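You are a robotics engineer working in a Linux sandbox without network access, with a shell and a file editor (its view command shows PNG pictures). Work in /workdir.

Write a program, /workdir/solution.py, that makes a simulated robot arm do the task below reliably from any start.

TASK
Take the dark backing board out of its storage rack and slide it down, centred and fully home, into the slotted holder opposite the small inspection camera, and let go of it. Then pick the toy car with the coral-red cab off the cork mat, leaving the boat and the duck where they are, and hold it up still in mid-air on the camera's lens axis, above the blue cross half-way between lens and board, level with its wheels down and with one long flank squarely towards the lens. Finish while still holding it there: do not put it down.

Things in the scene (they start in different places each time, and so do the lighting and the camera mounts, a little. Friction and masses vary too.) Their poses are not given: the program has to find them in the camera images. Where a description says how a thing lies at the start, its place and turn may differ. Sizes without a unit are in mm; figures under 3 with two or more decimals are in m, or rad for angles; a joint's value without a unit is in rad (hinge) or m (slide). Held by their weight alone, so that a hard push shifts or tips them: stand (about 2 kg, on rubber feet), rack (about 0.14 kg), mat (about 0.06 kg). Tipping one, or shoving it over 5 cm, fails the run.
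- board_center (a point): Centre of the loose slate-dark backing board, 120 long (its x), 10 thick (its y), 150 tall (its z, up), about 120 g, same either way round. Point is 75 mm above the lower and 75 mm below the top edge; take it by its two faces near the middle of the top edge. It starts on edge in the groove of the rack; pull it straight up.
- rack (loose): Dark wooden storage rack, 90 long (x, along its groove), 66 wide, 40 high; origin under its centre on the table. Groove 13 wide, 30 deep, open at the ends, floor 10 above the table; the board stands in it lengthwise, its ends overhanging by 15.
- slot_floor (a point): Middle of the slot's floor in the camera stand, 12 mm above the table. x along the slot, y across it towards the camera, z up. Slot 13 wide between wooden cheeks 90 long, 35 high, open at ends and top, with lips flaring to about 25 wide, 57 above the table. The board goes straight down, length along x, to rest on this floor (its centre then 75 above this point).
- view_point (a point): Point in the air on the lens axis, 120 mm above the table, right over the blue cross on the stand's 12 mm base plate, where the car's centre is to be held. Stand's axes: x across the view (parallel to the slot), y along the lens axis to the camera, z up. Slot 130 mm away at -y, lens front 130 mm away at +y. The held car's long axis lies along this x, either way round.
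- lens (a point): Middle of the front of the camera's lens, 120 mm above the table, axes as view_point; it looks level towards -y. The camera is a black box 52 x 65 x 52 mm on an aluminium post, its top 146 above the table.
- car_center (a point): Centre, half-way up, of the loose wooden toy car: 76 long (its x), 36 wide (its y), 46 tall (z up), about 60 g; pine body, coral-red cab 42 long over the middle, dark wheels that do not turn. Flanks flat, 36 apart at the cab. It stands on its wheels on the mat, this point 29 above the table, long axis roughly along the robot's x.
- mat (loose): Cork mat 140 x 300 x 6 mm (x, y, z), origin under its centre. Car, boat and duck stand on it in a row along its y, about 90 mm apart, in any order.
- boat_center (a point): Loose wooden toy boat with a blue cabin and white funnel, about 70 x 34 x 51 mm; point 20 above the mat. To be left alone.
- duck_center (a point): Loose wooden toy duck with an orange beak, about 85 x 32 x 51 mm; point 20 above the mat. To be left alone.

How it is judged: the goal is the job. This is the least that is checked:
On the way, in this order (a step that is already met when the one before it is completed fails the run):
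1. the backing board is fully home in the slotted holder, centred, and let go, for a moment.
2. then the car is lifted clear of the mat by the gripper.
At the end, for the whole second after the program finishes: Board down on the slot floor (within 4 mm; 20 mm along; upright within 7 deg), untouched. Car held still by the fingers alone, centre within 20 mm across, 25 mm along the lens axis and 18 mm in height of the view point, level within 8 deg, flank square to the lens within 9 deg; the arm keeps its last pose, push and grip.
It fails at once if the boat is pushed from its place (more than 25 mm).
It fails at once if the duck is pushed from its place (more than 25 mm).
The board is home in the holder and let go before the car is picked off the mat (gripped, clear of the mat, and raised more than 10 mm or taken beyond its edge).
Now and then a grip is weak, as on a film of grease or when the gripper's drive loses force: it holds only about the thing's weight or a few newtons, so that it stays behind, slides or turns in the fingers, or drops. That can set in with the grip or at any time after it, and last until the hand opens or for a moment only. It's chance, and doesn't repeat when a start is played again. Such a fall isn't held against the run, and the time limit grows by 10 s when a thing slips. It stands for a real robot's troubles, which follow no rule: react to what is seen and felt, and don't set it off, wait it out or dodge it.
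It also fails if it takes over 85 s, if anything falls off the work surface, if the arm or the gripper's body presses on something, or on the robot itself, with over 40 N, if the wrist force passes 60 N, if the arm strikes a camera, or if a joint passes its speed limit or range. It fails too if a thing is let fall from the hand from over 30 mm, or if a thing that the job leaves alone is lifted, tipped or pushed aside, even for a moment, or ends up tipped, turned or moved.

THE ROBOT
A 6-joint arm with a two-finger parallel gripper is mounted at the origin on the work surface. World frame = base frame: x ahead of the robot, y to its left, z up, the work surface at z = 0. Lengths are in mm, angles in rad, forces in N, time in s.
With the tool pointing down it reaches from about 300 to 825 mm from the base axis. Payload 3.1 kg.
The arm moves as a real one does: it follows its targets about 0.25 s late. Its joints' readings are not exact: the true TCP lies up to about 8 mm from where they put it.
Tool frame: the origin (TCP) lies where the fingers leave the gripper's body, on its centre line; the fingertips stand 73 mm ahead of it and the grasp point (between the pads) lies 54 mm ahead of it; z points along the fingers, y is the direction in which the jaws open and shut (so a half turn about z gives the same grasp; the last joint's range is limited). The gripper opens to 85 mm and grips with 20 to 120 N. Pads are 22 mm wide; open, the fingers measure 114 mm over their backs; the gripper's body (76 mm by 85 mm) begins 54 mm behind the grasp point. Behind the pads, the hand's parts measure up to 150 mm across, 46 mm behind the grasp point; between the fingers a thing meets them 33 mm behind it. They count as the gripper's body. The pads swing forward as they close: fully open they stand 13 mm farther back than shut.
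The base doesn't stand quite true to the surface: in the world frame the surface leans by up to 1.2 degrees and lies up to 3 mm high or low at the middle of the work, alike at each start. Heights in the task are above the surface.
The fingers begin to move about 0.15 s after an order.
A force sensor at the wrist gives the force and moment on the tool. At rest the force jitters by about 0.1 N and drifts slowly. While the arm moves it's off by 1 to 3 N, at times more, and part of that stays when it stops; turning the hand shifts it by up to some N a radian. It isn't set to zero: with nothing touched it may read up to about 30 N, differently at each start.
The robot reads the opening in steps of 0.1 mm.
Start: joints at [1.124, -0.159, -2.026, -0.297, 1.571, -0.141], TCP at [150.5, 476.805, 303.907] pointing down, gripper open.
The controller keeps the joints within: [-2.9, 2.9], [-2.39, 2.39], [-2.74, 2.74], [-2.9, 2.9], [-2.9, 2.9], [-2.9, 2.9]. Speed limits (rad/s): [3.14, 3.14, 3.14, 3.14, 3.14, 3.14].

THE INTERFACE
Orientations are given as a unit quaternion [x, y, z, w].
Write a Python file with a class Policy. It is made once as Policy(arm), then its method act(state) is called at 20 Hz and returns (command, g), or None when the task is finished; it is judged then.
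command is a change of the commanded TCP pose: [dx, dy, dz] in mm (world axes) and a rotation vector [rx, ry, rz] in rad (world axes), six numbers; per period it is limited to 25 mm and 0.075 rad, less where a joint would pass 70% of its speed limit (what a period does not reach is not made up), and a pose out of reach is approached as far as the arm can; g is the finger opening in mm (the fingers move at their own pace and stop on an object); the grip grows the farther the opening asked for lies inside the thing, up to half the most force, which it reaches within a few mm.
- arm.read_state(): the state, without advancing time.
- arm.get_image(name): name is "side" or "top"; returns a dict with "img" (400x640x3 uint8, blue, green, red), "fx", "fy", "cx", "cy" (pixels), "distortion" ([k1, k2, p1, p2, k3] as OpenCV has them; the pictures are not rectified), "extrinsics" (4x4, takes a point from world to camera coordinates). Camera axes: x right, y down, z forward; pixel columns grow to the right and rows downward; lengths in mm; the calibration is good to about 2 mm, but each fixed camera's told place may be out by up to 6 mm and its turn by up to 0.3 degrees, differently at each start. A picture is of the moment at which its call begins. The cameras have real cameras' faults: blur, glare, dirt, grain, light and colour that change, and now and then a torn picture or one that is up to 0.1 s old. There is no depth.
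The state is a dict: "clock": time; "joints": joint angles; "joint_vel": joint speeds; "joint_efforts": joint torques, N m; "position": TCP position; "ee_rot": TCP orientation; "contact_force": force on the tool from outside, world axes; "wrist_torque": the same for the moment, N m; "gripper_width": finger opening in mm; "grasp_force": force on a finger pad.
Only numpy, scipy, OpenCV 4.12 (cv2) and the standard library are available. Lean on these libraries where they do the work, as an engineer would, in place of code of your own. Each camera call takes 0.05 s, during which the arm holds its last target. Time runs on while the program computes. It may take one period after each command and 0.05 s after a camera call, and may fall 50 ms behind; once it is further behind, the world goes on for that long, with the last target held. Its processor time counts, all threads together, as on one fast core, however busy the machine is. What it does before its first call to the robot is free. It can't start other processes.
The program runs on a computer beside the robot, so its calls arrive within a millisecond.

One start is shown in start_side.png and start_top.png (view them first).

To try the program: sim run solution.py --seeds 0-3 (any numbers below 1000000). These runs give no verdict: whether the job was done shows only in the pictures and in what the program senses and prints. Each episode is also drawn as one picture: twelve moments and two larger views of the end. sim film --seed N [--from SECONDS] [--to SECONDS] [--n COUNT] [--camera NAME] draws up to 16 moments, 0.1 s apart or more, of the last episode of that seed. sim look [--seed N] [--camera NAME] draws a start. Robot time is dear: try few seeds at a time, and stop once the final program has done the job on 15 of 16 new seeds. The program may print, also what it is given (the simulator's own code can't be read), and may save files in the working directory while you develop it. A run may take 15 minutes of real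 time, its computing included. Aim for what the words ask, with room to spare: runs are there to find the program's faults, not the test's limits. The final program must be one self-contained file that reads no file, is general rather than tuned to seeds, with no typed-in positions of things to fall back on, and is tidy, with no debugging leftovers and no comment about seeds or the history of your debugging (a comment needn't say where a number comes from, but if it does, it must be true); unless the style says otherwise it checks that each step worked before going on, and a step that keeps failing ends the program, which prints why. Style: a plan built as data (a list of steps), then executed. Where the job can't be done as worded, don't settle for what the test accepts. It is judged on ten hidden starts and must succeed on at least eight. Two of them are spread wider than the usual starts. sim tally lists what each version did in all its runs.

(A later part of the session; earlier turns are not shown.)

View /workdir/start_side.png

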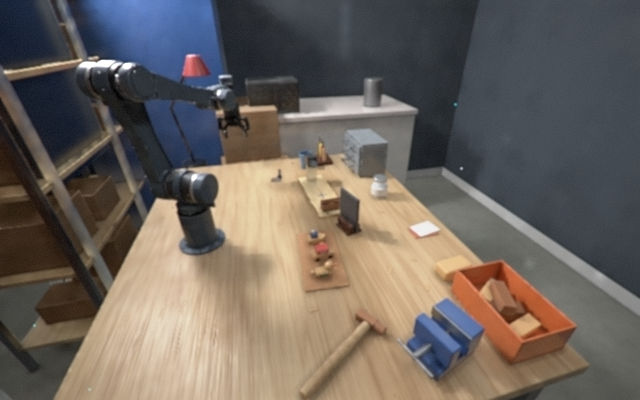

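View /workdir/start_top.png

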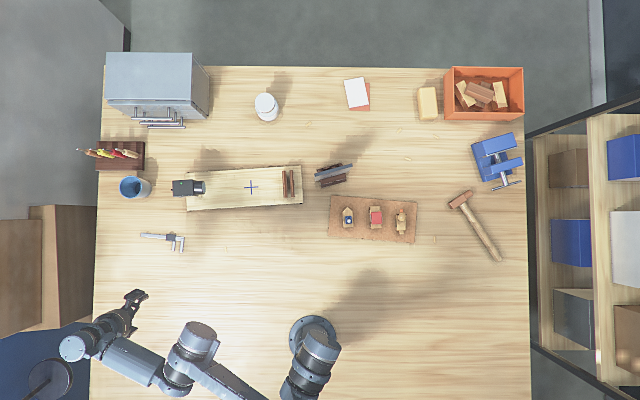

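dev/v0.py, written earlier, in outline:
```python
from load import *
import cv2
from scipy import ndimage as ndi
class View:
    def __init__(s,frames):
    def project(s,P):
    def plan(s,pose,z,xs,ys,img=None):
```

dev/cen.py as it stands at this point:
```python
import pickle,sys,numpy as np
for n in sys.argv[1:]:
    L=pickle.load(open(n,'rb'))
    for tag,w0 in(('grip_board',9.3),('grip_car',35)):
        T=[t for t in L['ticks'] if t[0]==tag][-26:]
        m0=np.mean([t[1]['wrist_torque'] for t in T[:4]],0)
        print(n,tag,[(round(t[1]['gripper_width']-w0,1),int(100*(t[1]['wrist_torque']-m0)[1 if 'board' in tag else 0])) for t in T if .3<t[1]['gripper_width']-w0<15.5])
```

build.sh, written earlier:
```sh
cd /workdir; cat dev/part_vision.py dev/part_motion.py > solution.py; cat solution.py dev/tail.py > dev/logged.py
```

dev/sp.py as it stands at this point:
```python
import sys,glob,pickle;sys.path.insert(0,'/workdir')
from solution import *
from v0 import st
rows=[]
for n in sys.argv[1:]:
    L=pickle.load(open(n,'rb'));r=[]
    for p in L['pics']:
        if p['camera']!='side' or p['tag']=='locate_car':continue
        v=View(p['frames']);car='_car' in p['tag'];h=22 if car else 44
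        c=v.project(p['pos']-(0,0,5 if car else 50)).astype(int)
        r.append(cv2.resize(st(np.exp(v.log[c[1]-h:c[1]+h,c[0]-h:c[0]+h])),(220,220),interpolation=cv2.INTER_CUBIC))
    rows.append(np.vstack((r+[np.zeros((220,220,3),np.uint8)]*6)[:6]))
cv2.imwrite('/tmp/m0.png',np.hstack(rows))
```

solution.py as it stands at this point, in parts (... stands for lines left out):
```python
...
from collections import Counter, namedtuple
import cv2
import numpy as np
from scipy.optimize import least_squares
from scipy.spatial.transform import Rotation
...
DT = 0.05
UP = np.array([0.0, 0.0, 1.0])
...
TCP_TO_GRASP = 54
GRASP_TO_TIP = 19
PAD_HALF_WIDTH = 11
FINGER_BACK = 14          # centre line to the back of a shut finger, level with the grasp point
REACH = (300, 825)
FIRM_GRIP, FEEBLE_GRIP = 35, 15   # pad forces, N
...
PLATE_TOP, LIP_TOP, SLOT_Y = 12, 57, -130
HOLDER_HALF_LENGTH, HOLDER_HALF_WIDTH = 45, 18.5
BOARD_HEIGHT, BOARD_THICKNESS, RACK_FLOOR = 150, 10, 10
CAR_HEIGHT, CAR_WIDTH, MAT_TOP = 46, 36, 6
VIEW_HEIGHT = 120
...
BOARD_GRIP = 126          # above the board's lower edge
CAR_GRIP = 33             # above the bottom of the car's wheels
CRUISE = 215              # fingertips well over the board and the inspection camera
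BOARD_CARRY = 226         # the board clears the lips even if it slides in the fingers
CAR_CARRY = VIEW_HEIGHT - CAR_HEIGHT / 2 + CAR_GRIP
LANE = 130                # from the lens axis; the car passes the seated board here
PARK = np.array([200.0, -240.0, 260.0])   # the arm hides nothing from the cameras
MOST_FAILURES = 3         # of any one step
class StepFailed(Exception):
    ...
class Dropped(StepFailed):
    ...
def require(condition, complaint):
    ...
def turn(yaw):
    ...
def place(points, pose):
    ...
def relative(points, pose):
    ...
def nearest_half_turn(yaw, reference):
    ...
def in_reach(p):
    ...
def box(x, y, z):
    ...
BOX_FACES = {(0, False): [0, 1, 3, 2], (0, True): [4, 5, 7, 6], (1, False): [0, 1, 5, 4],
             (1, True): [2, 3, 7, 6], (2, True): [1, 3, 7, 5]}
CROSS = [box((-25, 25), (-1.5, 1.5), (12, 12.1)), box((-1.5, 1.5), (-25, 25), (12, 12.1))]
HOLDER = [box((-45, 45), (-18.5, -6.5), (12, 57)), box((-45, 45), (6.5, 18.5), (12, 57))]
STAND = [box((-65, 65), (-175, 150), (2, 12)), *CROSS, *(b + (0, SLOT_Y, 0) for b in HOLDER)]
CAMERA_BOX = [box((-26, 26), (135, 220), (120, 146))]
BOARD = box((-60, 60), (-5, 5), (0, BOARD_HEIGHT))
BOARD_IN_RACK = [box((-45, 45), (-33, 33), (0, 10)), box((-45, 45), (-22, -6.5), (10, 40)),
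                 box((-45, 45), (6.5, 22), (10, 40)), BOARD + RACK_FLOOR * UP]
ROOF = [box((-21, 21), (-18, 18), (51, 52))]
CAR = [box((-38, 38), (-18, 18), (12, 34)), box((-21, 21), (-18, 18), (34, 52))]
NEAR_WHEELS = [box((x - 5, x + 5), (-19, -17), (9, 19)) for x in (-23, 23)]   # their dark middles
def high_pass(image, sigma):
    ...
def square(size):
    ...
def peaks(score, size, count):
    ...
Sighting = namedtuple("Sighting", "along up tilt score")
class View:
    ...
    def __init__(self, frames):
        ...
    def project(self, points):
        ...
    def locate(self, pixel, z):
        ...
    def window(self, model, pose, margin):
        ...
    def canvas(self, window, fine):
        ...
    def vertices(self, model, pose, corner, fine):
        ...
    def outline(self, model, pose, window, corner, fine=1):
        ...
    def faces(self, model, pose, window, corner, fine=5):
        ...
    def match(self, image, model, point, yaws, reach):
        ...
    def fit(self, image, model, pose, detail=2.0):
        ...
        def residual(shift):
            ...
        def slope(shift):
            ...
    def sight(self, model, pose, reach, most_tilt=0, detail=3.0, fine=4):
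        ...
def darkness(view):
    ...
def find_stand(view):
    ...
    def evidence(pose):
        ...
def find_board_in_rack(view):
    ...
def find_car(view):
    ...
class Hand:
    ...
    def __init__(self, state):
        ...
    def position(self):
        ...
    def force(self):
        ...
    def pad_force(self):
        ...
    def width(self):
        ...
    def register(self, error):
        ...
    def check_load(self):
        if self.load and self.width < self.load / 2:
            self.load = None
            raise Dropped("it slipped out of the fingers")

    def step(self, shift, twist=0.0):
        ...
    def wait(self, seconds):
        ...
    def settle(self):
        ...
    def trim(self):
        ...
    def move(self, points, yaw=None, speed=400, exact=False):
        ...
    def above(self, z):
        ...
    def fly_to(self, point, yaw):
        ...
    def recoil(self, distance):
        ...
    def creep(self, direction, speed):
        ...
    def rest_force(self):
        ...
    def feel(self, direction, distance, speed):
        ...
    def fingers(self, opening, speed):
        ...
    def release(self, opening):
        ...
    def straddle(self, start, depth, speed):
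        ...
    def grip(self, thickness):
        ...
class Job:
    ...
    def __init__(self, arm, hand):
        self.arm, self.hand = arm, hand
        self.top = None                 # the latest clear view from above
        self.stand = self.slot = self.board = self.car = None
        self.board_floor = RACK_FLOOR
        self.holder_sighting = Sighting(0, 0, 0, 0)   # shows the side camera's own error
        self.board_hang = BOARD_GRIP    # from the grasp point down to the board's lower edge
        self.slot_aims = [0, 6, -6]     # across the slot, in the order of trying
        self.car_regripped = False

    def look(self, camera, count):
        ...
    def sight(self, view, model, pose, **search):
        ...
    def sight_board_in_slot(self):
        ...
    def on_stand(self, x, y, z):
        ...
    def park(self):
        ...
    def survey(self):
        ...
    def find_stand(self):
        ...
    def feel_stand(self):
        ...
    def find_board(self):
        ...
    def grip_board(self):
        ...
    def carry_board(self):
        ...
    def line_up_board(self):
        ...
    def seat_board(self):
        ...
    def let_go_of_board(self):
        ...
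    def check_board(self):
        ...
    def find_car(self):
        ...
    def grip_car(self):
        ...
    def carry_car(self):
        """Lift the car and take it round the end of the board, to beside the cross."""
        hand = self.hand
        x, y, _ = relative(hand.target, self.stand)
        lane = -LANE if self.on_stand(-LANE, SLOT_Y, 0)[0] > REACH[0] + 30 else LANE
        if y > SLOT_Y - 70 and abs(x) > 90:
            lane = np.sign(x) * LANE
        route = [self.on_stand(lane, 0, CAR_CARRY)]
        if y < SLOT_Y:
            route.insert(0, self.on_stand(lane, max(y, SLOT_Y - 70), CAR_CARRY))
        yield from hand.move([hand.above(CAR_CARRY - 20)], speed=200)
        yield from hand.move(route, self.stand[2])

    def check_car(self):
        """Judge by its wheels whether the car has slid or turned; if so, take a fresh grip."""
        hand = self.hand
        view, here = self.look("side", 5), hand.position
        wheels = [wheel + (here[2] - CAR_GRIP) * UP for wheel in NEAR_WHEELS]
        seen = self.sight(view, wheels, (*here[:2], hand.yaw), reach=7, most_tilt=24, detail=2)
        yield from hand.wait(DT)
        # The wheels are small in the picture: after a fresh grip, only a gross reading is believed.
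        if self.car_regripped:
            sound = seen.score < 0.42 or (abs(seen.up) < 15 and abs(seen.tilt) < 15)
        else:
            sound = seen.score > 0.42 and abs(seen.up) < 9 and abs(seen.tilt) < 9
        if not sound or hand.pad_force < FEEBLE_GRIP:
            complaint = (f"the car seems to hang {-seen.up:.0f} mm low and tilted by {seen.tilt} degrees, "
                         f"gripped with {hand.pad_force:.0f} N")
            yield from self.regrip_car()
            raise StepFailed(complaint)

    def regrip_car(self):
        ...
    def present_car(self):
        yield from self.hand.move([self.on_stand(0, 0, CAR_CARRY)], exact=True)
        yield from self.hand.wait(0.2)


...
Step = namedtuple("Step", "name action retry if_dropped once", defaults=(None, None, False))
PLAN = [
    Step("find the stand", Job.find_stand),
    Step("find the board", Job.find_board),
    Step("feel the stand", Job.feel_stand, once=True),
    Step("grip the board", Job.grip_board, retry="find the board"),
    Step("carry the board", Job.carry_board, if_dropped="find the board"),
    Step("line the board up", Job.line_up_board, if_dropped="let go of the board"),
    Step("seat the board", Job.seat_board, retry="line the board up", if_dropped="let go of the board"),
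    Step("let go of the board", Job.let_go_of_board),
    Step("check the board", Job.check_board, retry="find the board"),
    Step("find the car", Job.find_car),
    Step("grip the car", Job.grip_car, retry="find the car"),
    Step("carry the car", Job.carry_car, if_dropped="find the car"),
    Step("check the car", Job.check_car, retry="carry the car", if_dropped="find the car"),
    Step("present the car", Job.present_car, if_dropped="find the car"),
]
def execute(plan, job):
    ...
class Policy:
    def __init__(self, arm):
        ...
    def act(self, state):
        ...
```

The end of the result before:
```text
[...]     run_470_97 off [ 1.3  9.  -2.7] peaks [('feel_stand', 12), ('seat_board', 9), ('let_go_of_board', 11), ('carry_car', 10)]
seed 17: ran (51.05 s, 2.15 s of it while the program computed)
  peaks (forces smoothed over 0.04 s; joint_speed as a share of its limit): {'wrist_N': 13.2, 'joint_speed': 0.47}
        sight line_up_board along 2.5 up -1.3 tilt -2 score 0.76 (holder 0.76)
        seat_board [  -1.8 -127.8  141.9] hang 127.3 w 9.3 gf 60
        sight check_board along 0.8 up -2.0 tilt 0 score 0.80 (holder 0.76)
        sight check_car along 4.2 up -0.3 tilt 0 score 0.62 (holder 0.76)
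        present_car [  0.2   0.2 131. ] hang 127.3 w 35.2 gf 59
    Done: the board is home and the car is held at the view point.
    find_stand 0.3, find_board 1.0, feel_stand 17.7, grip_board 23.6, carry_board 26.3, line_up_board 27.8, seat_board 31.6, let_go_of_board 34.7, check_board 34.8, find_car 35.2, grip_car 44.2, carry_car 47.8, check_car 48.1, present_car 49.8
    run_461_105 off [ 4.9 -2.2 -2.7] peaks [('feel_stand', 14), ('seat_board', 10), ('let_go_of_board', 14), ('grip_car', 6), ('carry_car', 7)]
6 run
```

```bash
cd /workdir/dev; cat > sp.py <<'E'
import sys,glob,pickle;sys.path.insert(0,'/workdir')
from solution import *
from v0 import st
r=[]
for n in sys.argv[1:]:
    L=pickle.load(open(n,'rb'))
    for p in L['pics']:
        if p['tag']!='check_car':continue
        v=View(p['frames']);h=22
        c=v.project(p['pos']-(0,0,5)).astype(int)
        a=cv2.resize(st(np.exp(v.log[c[1]-h:c[1]+h,c[0]-h:c[0]+h])),(300,300),interpolation=cv2.INTER_CUBIC)
        cv2.putText(a,n[4:-3],(3,14),0,.5,(0,255,0));r.append(a)
r+=[0*r[0]]*(-len(r)%6)
cv2.imwrite('/tmp/m0.png',np.vstack([np.hstack(r[i:i+6]) for i in range(0,len(r),6)]))
E
python3 sp.py run_*.pk; python3 cen.py run_*.pk | grep car; ls ../pics | tail -8
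```

View /tmp/m0.png

```text
run_418_268.pk grip_car [(10.1, 1), (13.7, -1), (14.7, 1), (12.6, 0), (10.4, 0), (8.3, -1), (6.2, 0), (4.0, 0), (1.9, -4), (0.4, -1)]
run_457_199.pk grip_car [(14.7, 0), (12.6, 0), (10.4, 0), (8.3, 0), (6.2, -4), (4.0, -4), (1.9, -5), (0.5, 0)]
run_461_105.pk grip_car [(14.7, 0), (12.6, 0), (10.4, -1), (8.3, 0), (6.2, 0), (4.0, 0), (1.9, -2), (0.5, 1), (0.3, -1), (0.3, 2), (0.3, 4), (0.3, 5), (0.3, 3), (0.3, 3)]
run_470_97.pk grip_car [(14.7, 0), (12.6, 0), (10.4, 0), (8.3, 0), (6.2, 0), (4.0, 0), (1.9, -3), (0.5, -3), (0.3, 10), (0.3, 10), (0.3, 9), (0.3, 7), (0.3, 8), (0.3, 9)]
run_503_147.pk grip_car [(14.7, 0), (12.6, 0), (10.4, 0), (8.3, 0), (6.2, 0), (4.0, 0), (1.9, 1), (0.5, -2), (0.3, 7), (0.3, 8), (0.3, 4), (0.3, 7), (0.3, 5), (0.3, 5)]
run_519_256.pk grip_car [(14.7, 0), (12.6, 0), (10.4, 0), (8.3, 0), (6.2, 0), (4.0, 8), (1.9, 4), (0.5, 0)]
film_37_13.png
film_37_14.png
film_37_15.png
film_37_16.png
film_37_17.png
look_1.png
look_2.png
part_0_0.png
```

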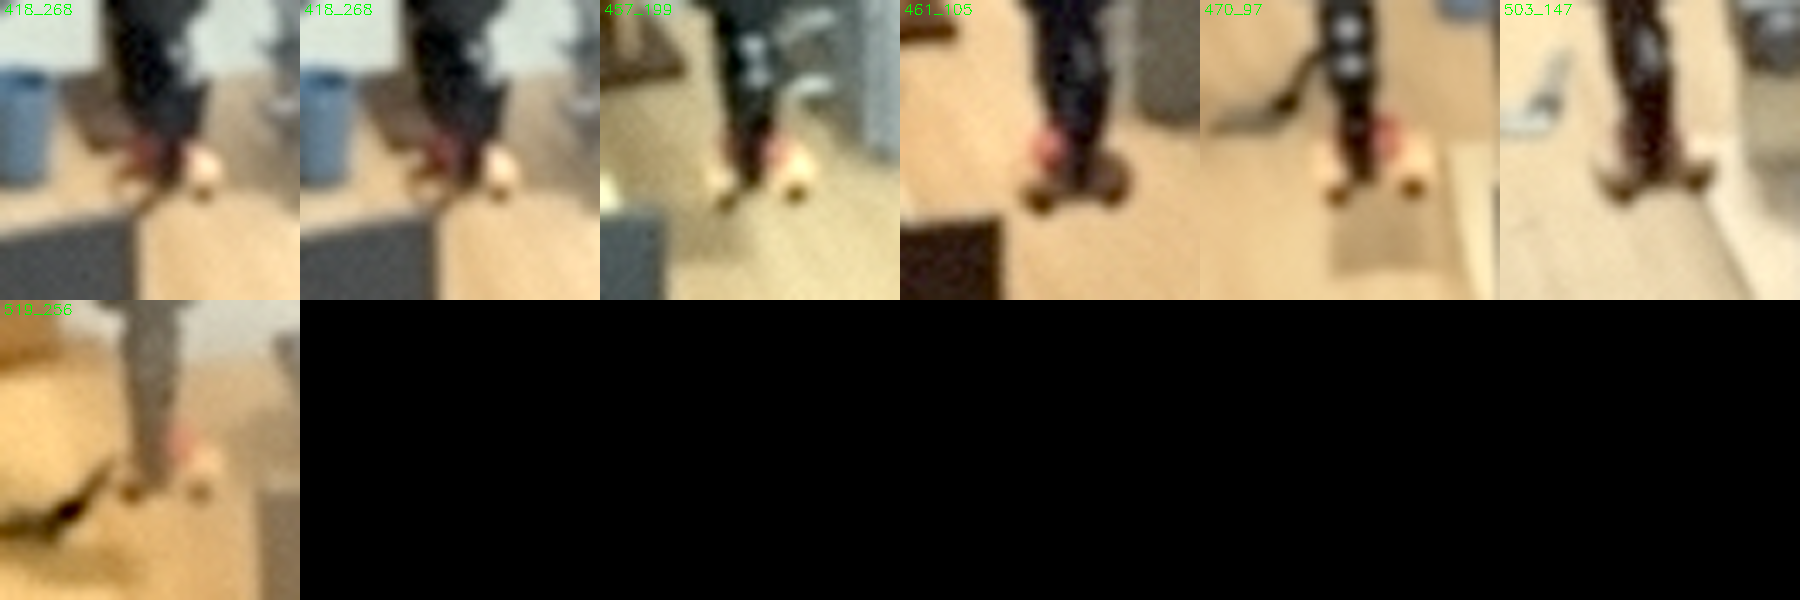

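```bash
cd /workdir/dev; python3 - <<'E'
s=open('part_motion.py').read()
s=s.replace("route = [self.on_stand(lane, 0, CAR_CARRY)]","route = [self.on_stand(lane, 0, CAR_CARRY + 20)]      # the side camera sees it over the board")
s=s.replace("""        self.car_regripped = False
""","""        self.car_along = 0.0            # the car's centre from the grasp point, along the car
        self.car_regripped = False
""")
s=s.replace("""        if self.car_regripped:
            sound = seen.score < 0.42 or (abs(seen.up) < 15 and abs(seen.tilt) < 15)
        else:
            sound = seen.score > 0.42 and abs(seen.up) < 9 and abs(seen.tilt) < 9
""","""        clear = seen.score > 0.42
        if self.car_regripped:
            sound = not clear or (abs(seen.up) < 15 and abs(seen.tilt) < 15)
        else:
            sound = clear and abs(seen.up) < 9 and abs(seen.tilt) < 9
        self.car_along = np.clip(seen.along, -10, 10) if clear else 0.0
""")
s=s.replace("self.hand.move([self.on_stand(0, 0, CAR_CARRY)], exact=True)","self.hand.move([self.on_stand(-self.car_along, 0, CAR_CARRY)], exact=True)")
open('part_motion.py','w').write(s)
E
sh build.sh; cat > inject.py <<'E'

_act2 = Policy.act
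INJ = {'t0': {}, 'used': set()}
def act(self, state):
    r = _act2(self, state)
    if r is None or self.job.stand is None: return r
    c, g = r
    tag = LOG['tag']; t = state['clock'] - INJ['t0'].setdefault(tag, state['clock'])
    key = int(self.job.stand[0] + .5) // 4
    for k, (ftag, t0, dur, val) in enumerate(FAULTS):
        if k not in INJ['used'] and tag == ftag and t >= t0:
            INJ['used'].add(k)
            if callable(val): val(self.job)
            else: INJ['until'], INJ['g'] = state['clock'] + dur - .01, val
    if state['clock'] < INJ.get('until', 0): g = INJ['g']
    return c, g
Policy.act = act
E
mk(){ (cat logged.py; echo "FAULTS=$2"; cat inject.py) > inj_$1.py; }
mk a "[('carry_board',0,1.0,16),('carry_car',2.0,.4,50)]"
mk b "[('carry_board',1.5,.05,10.2),('carry_car',2.6,.4,50)]"
mk c "[('seat_board',0.5,.5,20),('carry_car',1.5,.05,36.6)]"
mk d "[('carry_board',0,0,lambda j: j.slot_aims.insert(0,13)),('find_car',0,0,lambda j: j.hand.register(np.array([0,12.,0])))]"
cd ..; for x in a:5 b:7 c:12 d:10; do sim run dev/inj_${x%:*}.py --seeds ${x#*:}-${x#*:} | grep -v "printed\|^1 run"; done
```

```text
seed 5: ran (75.56 s, 5.21 s of it while the program computed)
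  peaks (forces smoothed over 0.04 s; joint_speed as a share of its limit): {'wrist_N': 12.49, 'joint_speed': 0.53}
    23.7 s, carry the board: it slipped out of the fingers
        sight line_up_board along 3.3 up 3.3 tilt 0 score 0.60 (holder 0.66)
        seat_board [  -2.5 -127.9  143.1] hang 122.7 w 9.3 gf 60
        sight check_board along -0.1 up -2.3 tilt 0 score 0.69 (holder 0.66)
        sight check_car along -33.2 up -28.5 tilt -20 score 0.67 (holder 0.66)
    68.2 s, check the car: the fingers get no firm grip
    71.8 s, find the car: the car is nowhere to be seen standing on its wheels
    72.7 s, find the car: the car is nowhere to be seen standing on its wheels
    73.6 s, find the car: the car is nowhere to be seen standing on its wheels
    Stopping: 'find the car' failed 3 times.
    find_stand 0.3, find_board 0.7, feel_stand 16.0, grip_board 22.5, carry_board 23.7, find_board 26.2, grip_board 33.6, carry_board 36.5, line_up_board 38.0, seat_board 41.3, let_go_of_board 44.9, check_board 44.9, find_car 45.5, grip_car 54.6, carry_car 58.6, check_car 68.2, find_car 71.8, find_car 72.7, find_car 73.6
    run_498_232 off [-2.5  2.9 -0.4] peaks [('feel_stand', 13), ('find_board', 16), ('seat_board', 10), ('let_go_of_board', 13), ('carry_car', 6)]
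seed 5 drawn, picture: /workdir/pics/film_38_5.png
seed 7: ran (64.58 s, 3.77 s of it while the program computed)
  peaks (forces smoothed over 0.04 s; joint_speed as a share of its limit): {'wrist_N': 12.9, 'joint_speed': 0.46}
        sight line_up_board along 3.2 up -7.4 tilt 0 score 0.62 (holder 0.67)
        seat_board [  -4.3 -130.1  146.6] hang 133.4 w 9.6 gf 25
        sight check_board along 1.1 up -2.7 tilt 0 score 0.74 (holder 0.67)
        sight check_car along -26.8 up -25.5 tilt -12 score 0.47 (holder 0.67)
    57.5 s, check the car: the fingers get no firm grip
    61.2 s, find the car: the car is nowhere to be seen standing on its wheels
    62.0 s, find the car: the car is nowhere to be seen standing on its wheels
    62.9 s, find the car: the car is nowhere to be seen standing on its wheels
    Stopping: 'find the car' failed 3 times.
    find_stand 0.3, find_board 1.0, feel_stand 16.2, grip_board 22.3, carry_board 25.5, line_up_board 26.9, seat_board 30.8, let_go_of_board 34.4, check_board 34.4, find_car 34.9, grip_car 43.9, carry_car 47.5, check_car 57.5, find_car 61.2, find_car 62.0, find_car 62.9
    run_505_262 off [-2.2  5.1  0.1] peaks [('feel_stand', 13), ('grip_car', 7), ('carry_car', 6)]
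seed 7 drawn, picture: /workdir/pics/film_39_7.png
seed 12: ran (48.69 s, 2.39 s of it while the program computed)
  peaks (forces smoothed over 0.04 s; joint_speed as a share of its limit): {'wrist_N': 15.04, 'joint_speed': 0.42}
        sight line_up_board along 4.6 up -0.3 tilt -2 score 0.53 (holder 0.77)
        seat_board [  -4.7 -129.8  181.3] hang 126.3 w 0.5 gf 0
    28.8 s, seat the board: it slipped out of the fingers
        sight check_board along 5.1 up -6.6 tilt 0 score 0.72 (holder 0.77)
        sight check_car along 8.6 up -8.5 tilt -2 score 0.62 (holder 0.77)
        present_car [-8.500e+00  1.000e-01  1.303e+02] hang 126.3 w 35.1 gf 62
    Done: the board is home and the car is held at the view point.
    find_stand 0.3, find_board 1.0, feel_stand 16.9, grip_board 22.6, carry_board 26.0, line_up_board 27.4, seat_board 28.8, let_go_of_board 31.9, check_board 31.9, find_car 32.4, grip_car 41.4, carry_car 45.4, check_car 45.8, present_car 47.4
    run_457_199 off [-4.1 -0.7 -1.2] peaks [('feel_stand', 15), ('grip_board', 9), ('let_go_of_board', 10), ('carry_car', 6)]
seed 12 drawn, picture: /workdir/pics/film_40_12.png
seed 10: ran (59.11 s, 2.56 s of it while the program computed)
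  peaks (forces smoothed over 0.04 s; joint_speed as a share of its limit): {'wrist_N': 13.7, 'joint_speed': 0.43}
        sight line_up_board along 4.1 up -0.4 tilt -2 score 0.73 (holder 0.82)
        seat_board [  -3.3 -116.7  185.1] hang 126.4 w 9.3 gf 60
    29.4 s, seat the board: the board came down on the holder's lips
        sight line_up_board along -1.0 up 6.2 tilt -2 score 0.66 (holder 0.81)
        seat_board [  -2.1 -127.6  140.3] hang 119.8 w 9.3 gf 60
        sight check_board along 1.2 up -2.5 tilt 0 score 0.75 (holder 0.81)
        sight check_car along -0.8 up 8.2 tilt 0 score 0.64 (holder 0.81)
        present_car [  0.5   0.3 130. ] hang 119.8 w 35.2 gf 60
    Done: the board is home and the car is held at the view point.
    find_stand 0.3, find_board 1.5, feel_stand 17.3, grip_board 23.1, carry_board 26.4, line_up_board 27.9, seat_board 29.4, line_up_board 31.6, seat_board 35.0, let_go_of_board 38.4, check_board 38.5, find_car 38.9, grip_car 51.9, carry_car 55.8, check_car 56.2, present_car 57.8
    run_565_107 off [-1.9 16.4 -2. ] peaks [('feel_stand', 14), ('seat_board', 13), ('line_up_board', 16), ('seat_board', 9), ('let_go_of_board', 10), ('grip_car', 8), ('carry_car', 8)]
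seed 10 drawn, picture: /workdir/pics/film_41_10.png
```

```bash
cd /workdir; python3 -c "
import cv2,numpy as np
r=[]
for f in ('film_38_5','film_39_7'):
    a=cv2.imread('pics/%s.png'%f)[675:]
    r.append(np.hstack([cv2.resize(a[130:330,150:500],None,fx=2.5,fy=2.5,interpolation=cv2.INTER_CUBIC),cv2.resize(a[150:350,750:1050],None,fx=2.5,fy=2.5,interpolation=cv2.INTER_CUBIC)]))
cv2.imwrite('/tmp/m0.png',np.vstack(r))"
```

View /tmp/m0.png

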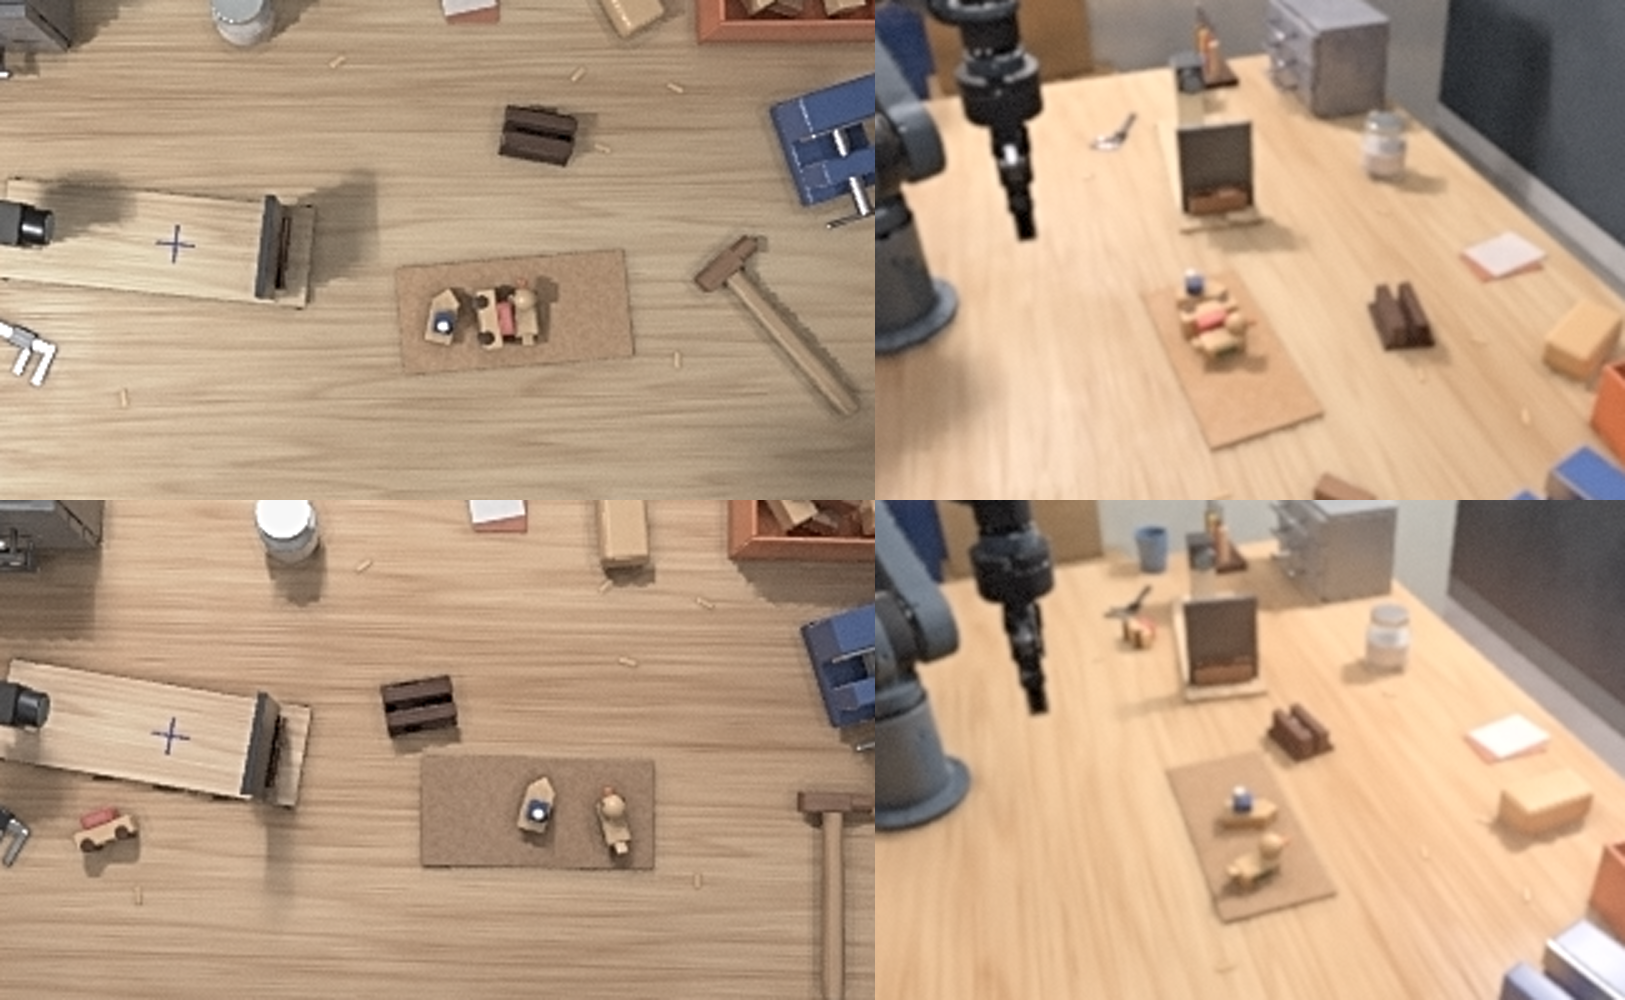

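```bash
cd /workdir/dev; sed -i 's|self.width < self.load / 2:|self.width < self.load - 5:|' part_motion.py; sh build.sh
cat > drop_tail.py <<'E'

def drop_tests(job):
    hand = job.hand
    for speed, z in TESTS:
        yield from job.find_car(); print('car', job.car.round(2))
        yield from job.grip_car()
        yield from hand.move([hand.above(CAR_CARRY)])
        yield from hand.move([[400, -420 if False else hand.target[1] - 0, CAR_CARRY]], 0.0)
        yield from hand.move([[580, 0 - 330, z + CAR_GRIP]], 0.0)
        for k in range(26):
            if k == 10: hand.load = None; hand.opening = 40
            yield hand.step(np.array([0, speed * DT * min(1, k / 3, (26 - k) / 8), 0]))
        yield from hand.settle()
        print('dropped', speed, z, hand.state['clock'])
    yield from job.find_car(); print('car', job.car.round(2))
MOST_FAILURES = 1
PLAN[:] = [PLAN[0], PLAN[2], Step('drops', drop_tests)]
E
(cat logged.py; echo "TESTS=[(120,97),(200,97),(280,97)]"; sed 's/\[580, 0 - 330/[330, -380/; s/hand.move(\[\[400.*/hand.wait(DT)/' drop_tail.py) > drop.py; cd ..; sim run dev/drop.py --seeds 7-9 | grep -v "printed\|^1 run\|peaks\|find_stand"
```

```text
seed 7: ran (36.61 s, 1.11 s of it while the program computed)
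    car [ 4.1822e+02 -1.1520e+02  3.0000e-02]
    dropped 120 97 32.6333
    34.7 s, drops: the car is nowhere to be seen standing on its wheels
    Stopping: 'drops' failed 1 times.
seed 8: ran (35.58 s, 1.13 s of it while the program computed)
    car [ 5.2212e+02 -3.2844e+02  2.2000e-01]
    dropped 120 97 31.775
    33.9 s, drops: the car is nowhere to be seen standing on its wheels
    Stopping: 'drops' failed 1 times.
seed 9: ran (68.21 s, 1.81 s of it while the program computed)
    car [ 4.7703e+02 -2.8825e+02  1.1000e-01]
    dropped 120 97 31.9917
    car [ 3.4484e+02 -3.1023e+02 -6.0000e-02]
    dropped 200 97 48.0167
    car [ 3.0873e+02 -2.7895e+02  1.0000e-02]
    dropped 280 97 64.4167
    car [ 3.0906e+02 -2.3559e+02  1.8000e-01]
    Done: the board is home and the car is held at the view point.
seed 7 drawn, picture: /workdir/pics/film_44_7.png
seed 8 drawn, picture: /workdir/pics/film_44_8.png
seed 9 drawn, picture: /workdir/pics/film_44_9.png
3 run
```

```bash
cd /workdir/dev; python3 - <<'E'
import sys,pickle,glob;sys.path.insert(0,'/workdir')
from solution import *
from v0 import st
r=[]
for n in ('run_505_262','run_547_233','run_587_197'):
    L=pickle.load(open(n+'.pk','rb'));v=View(L['pics'][-1]['frames'])
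    r.append(cv2.resize(st(np.exp(v.log[150:300,300:480])),None,fx=3.3,fy=3.3,interpolation=cv2.INTER_CUBIC))
cv2.imwrite('/tmp/m0.png',np.hstack(r))
E
```

View /tmp/m0.png

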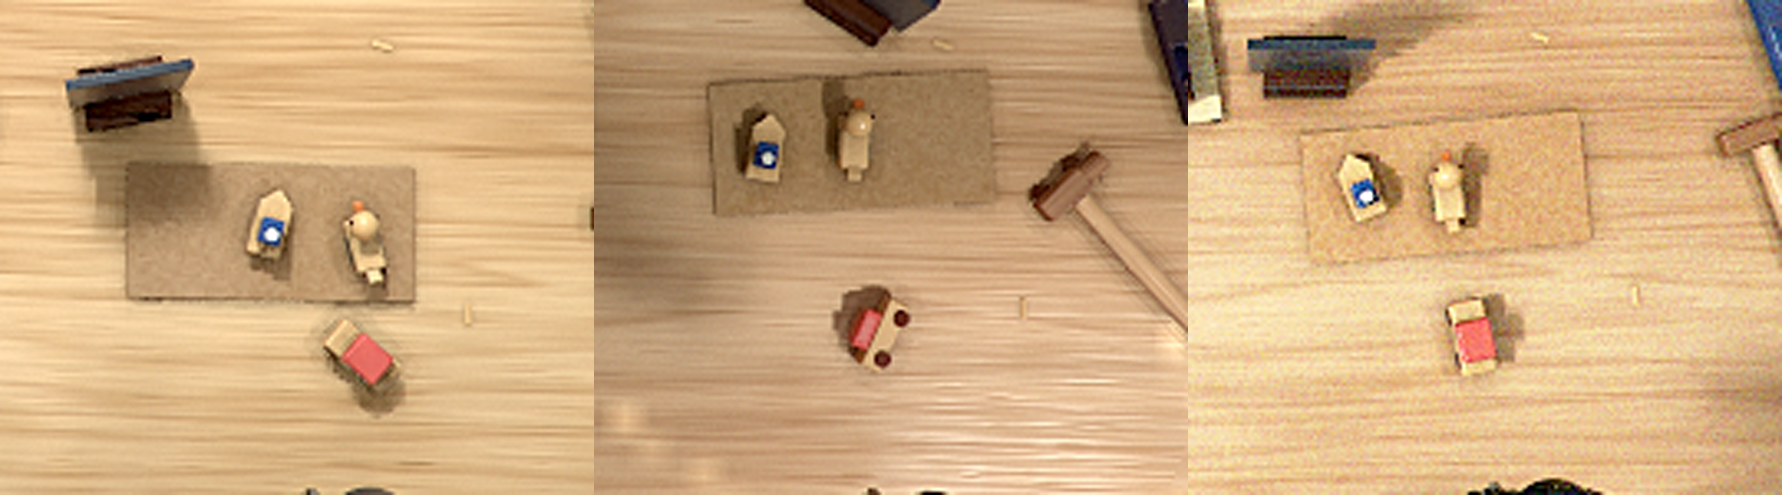

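```bash
cd /workdir/dev; cat > t8.py <<'E'
import sys,pickle,glob;sys.path.insert(0,'/workdir')
from solution import *
def dbg(view):
    b, g, r = cv2.split(view.log)
    coral = r - g + 0.7 * (b - g)
    coral -= cv2.morphologyEx(cv2.GaussianBlur(coral, (0, 0), 1), cv2.MORPH_OPEN, square(21))
    spots = [view.locate(p, 52) for p in peaks(cv2.GaussianBlur(coral, (0, 0), 3), 11, 60)]
    edges, yaws = high_pass(coral, 4), np.radians(np.arange(-45, 45, 10))
    found = [view.match(edges, ROOF, p, yaws, 4) for p in spots if in_reach(p)]
    o=[]
    for sc, pose in sorted(found, key=lambda f: -f[0])[:3]:
        roof, rq = view.fit(coral, ROOF, pose, detail=4)
        fits = [view.fit(view.log, CAR, roof + (0, 0, way)) for way in (0, np.pi / 2)]
        o.append('%s m%.2f r%.2f c%.2f/%.2f'%((roof*(1,1,57.3)).round(),sc,rq,fits[0][1],fits[1][1]))
    print(*o,sep=' | ')
for n in sys.argv[1:]:
    L=pickle.load(open(n,'rb'));print(n,end=' ');dbg(View([p for p in L['pics'] if p['camera']=='top'][-1]['frames']))
E
python3 t8.py run_*.pk
```

```text
run_418_268.pk [ 409. -171.  -15.] m0.69 r0.90 c0.40/0.11 | [ 795. -165.   -1.] m0.35 r0.17 c0.14/0.19 | [ 159. -732.    5.] m0.25 r0.05 c0.33/0.25
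run_457_199.pk [ 344. -322.   10.] m0.68 r0.81 c0.41/0.15 | [461.  66.  -6.] m0.41 r0.24 c0.05/0.01 | [416.  72.  -7.] m0.36 r0.15 c0.08/0.03
run_461_105.pk [ 370. -213.  -20.] m0.68 r0.90 c0.44/0.15 | [470. 269.   0.] m0.43 r0.24 c0.42/0.11 | [475. -27.  -4.] m0.43 r0.25 c0.10/0.04
run_470_97.pk [ 397. -354.    6.] m0.61 r0.68 c0.39/0.12 | [ 455. -530.   15.] m0.32 r0.14 c0.23/0.12 | [ 792. -176.   -2.] m0.32 r0.14 c0.03/0.04
run_498_232.pk [ 397. -197.    6.] m0.44 r0.28 c0.16/0.07 | [461. 105.  -5.] m0.40 r0.23 c0.40/0.11 | [520. 405.  -5.] m0.39 r0.21 c0.13/0.05
run_503_147.pk [ 427. -411.   -9.] m0.64 r0.72 c0.57/0.13 | [ 805. -168.   -1.] m0.31 r0.11 c0.06/0.05 | [ 182. -736.   -4.] m0.16 r0.08 c0.38/0.27
run_505_262.pk [ 297. -305.   50.] m0.67 r0.94 c0.26/0.11 | [465. 136.  -8.] m0.51 r0.32 c0.20/0.21 | [538. -38.   8.] m0.37 r0.25 c0.11/0.16
run_519_256.pk [ 451. -189.    5.] m0.72 r0.87 c0.49/0.15 | [ 433. -549.    7.] m0.38 r0.18 c0.07/0.14 | [ 797. -167.   -5.] m0.37 r0.18 c0.04/0.05
run_547_233.pk [577. 103.   4.] m0.46 r0.24 c0.14/0.08 | [ 324. -237.  -24.] m0.46 r0.36 c0.18/0.05 | [530. 101.   1.] m0.42 r0.24 c0.11/0.06
run_565_107.pk [ 484. -398.   36.] m0.76 r0.88 c0.50/0.19 | [ 420. -502.   31.] m0.36 r0.35 c0.41/0.38 | [ 772. -172.   13.] m0.35 r0.12 c0.17/0.20
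run_587_197.pk [ 309. -236.   11.] m0.65 r0.74 c0.43/0.16 | [ 273. -735.   -5.] m0.17 r0.04 c0.22/0.12 | [ 361. -732.    0.] m0.17 r0.02 c0.30/0.19
```

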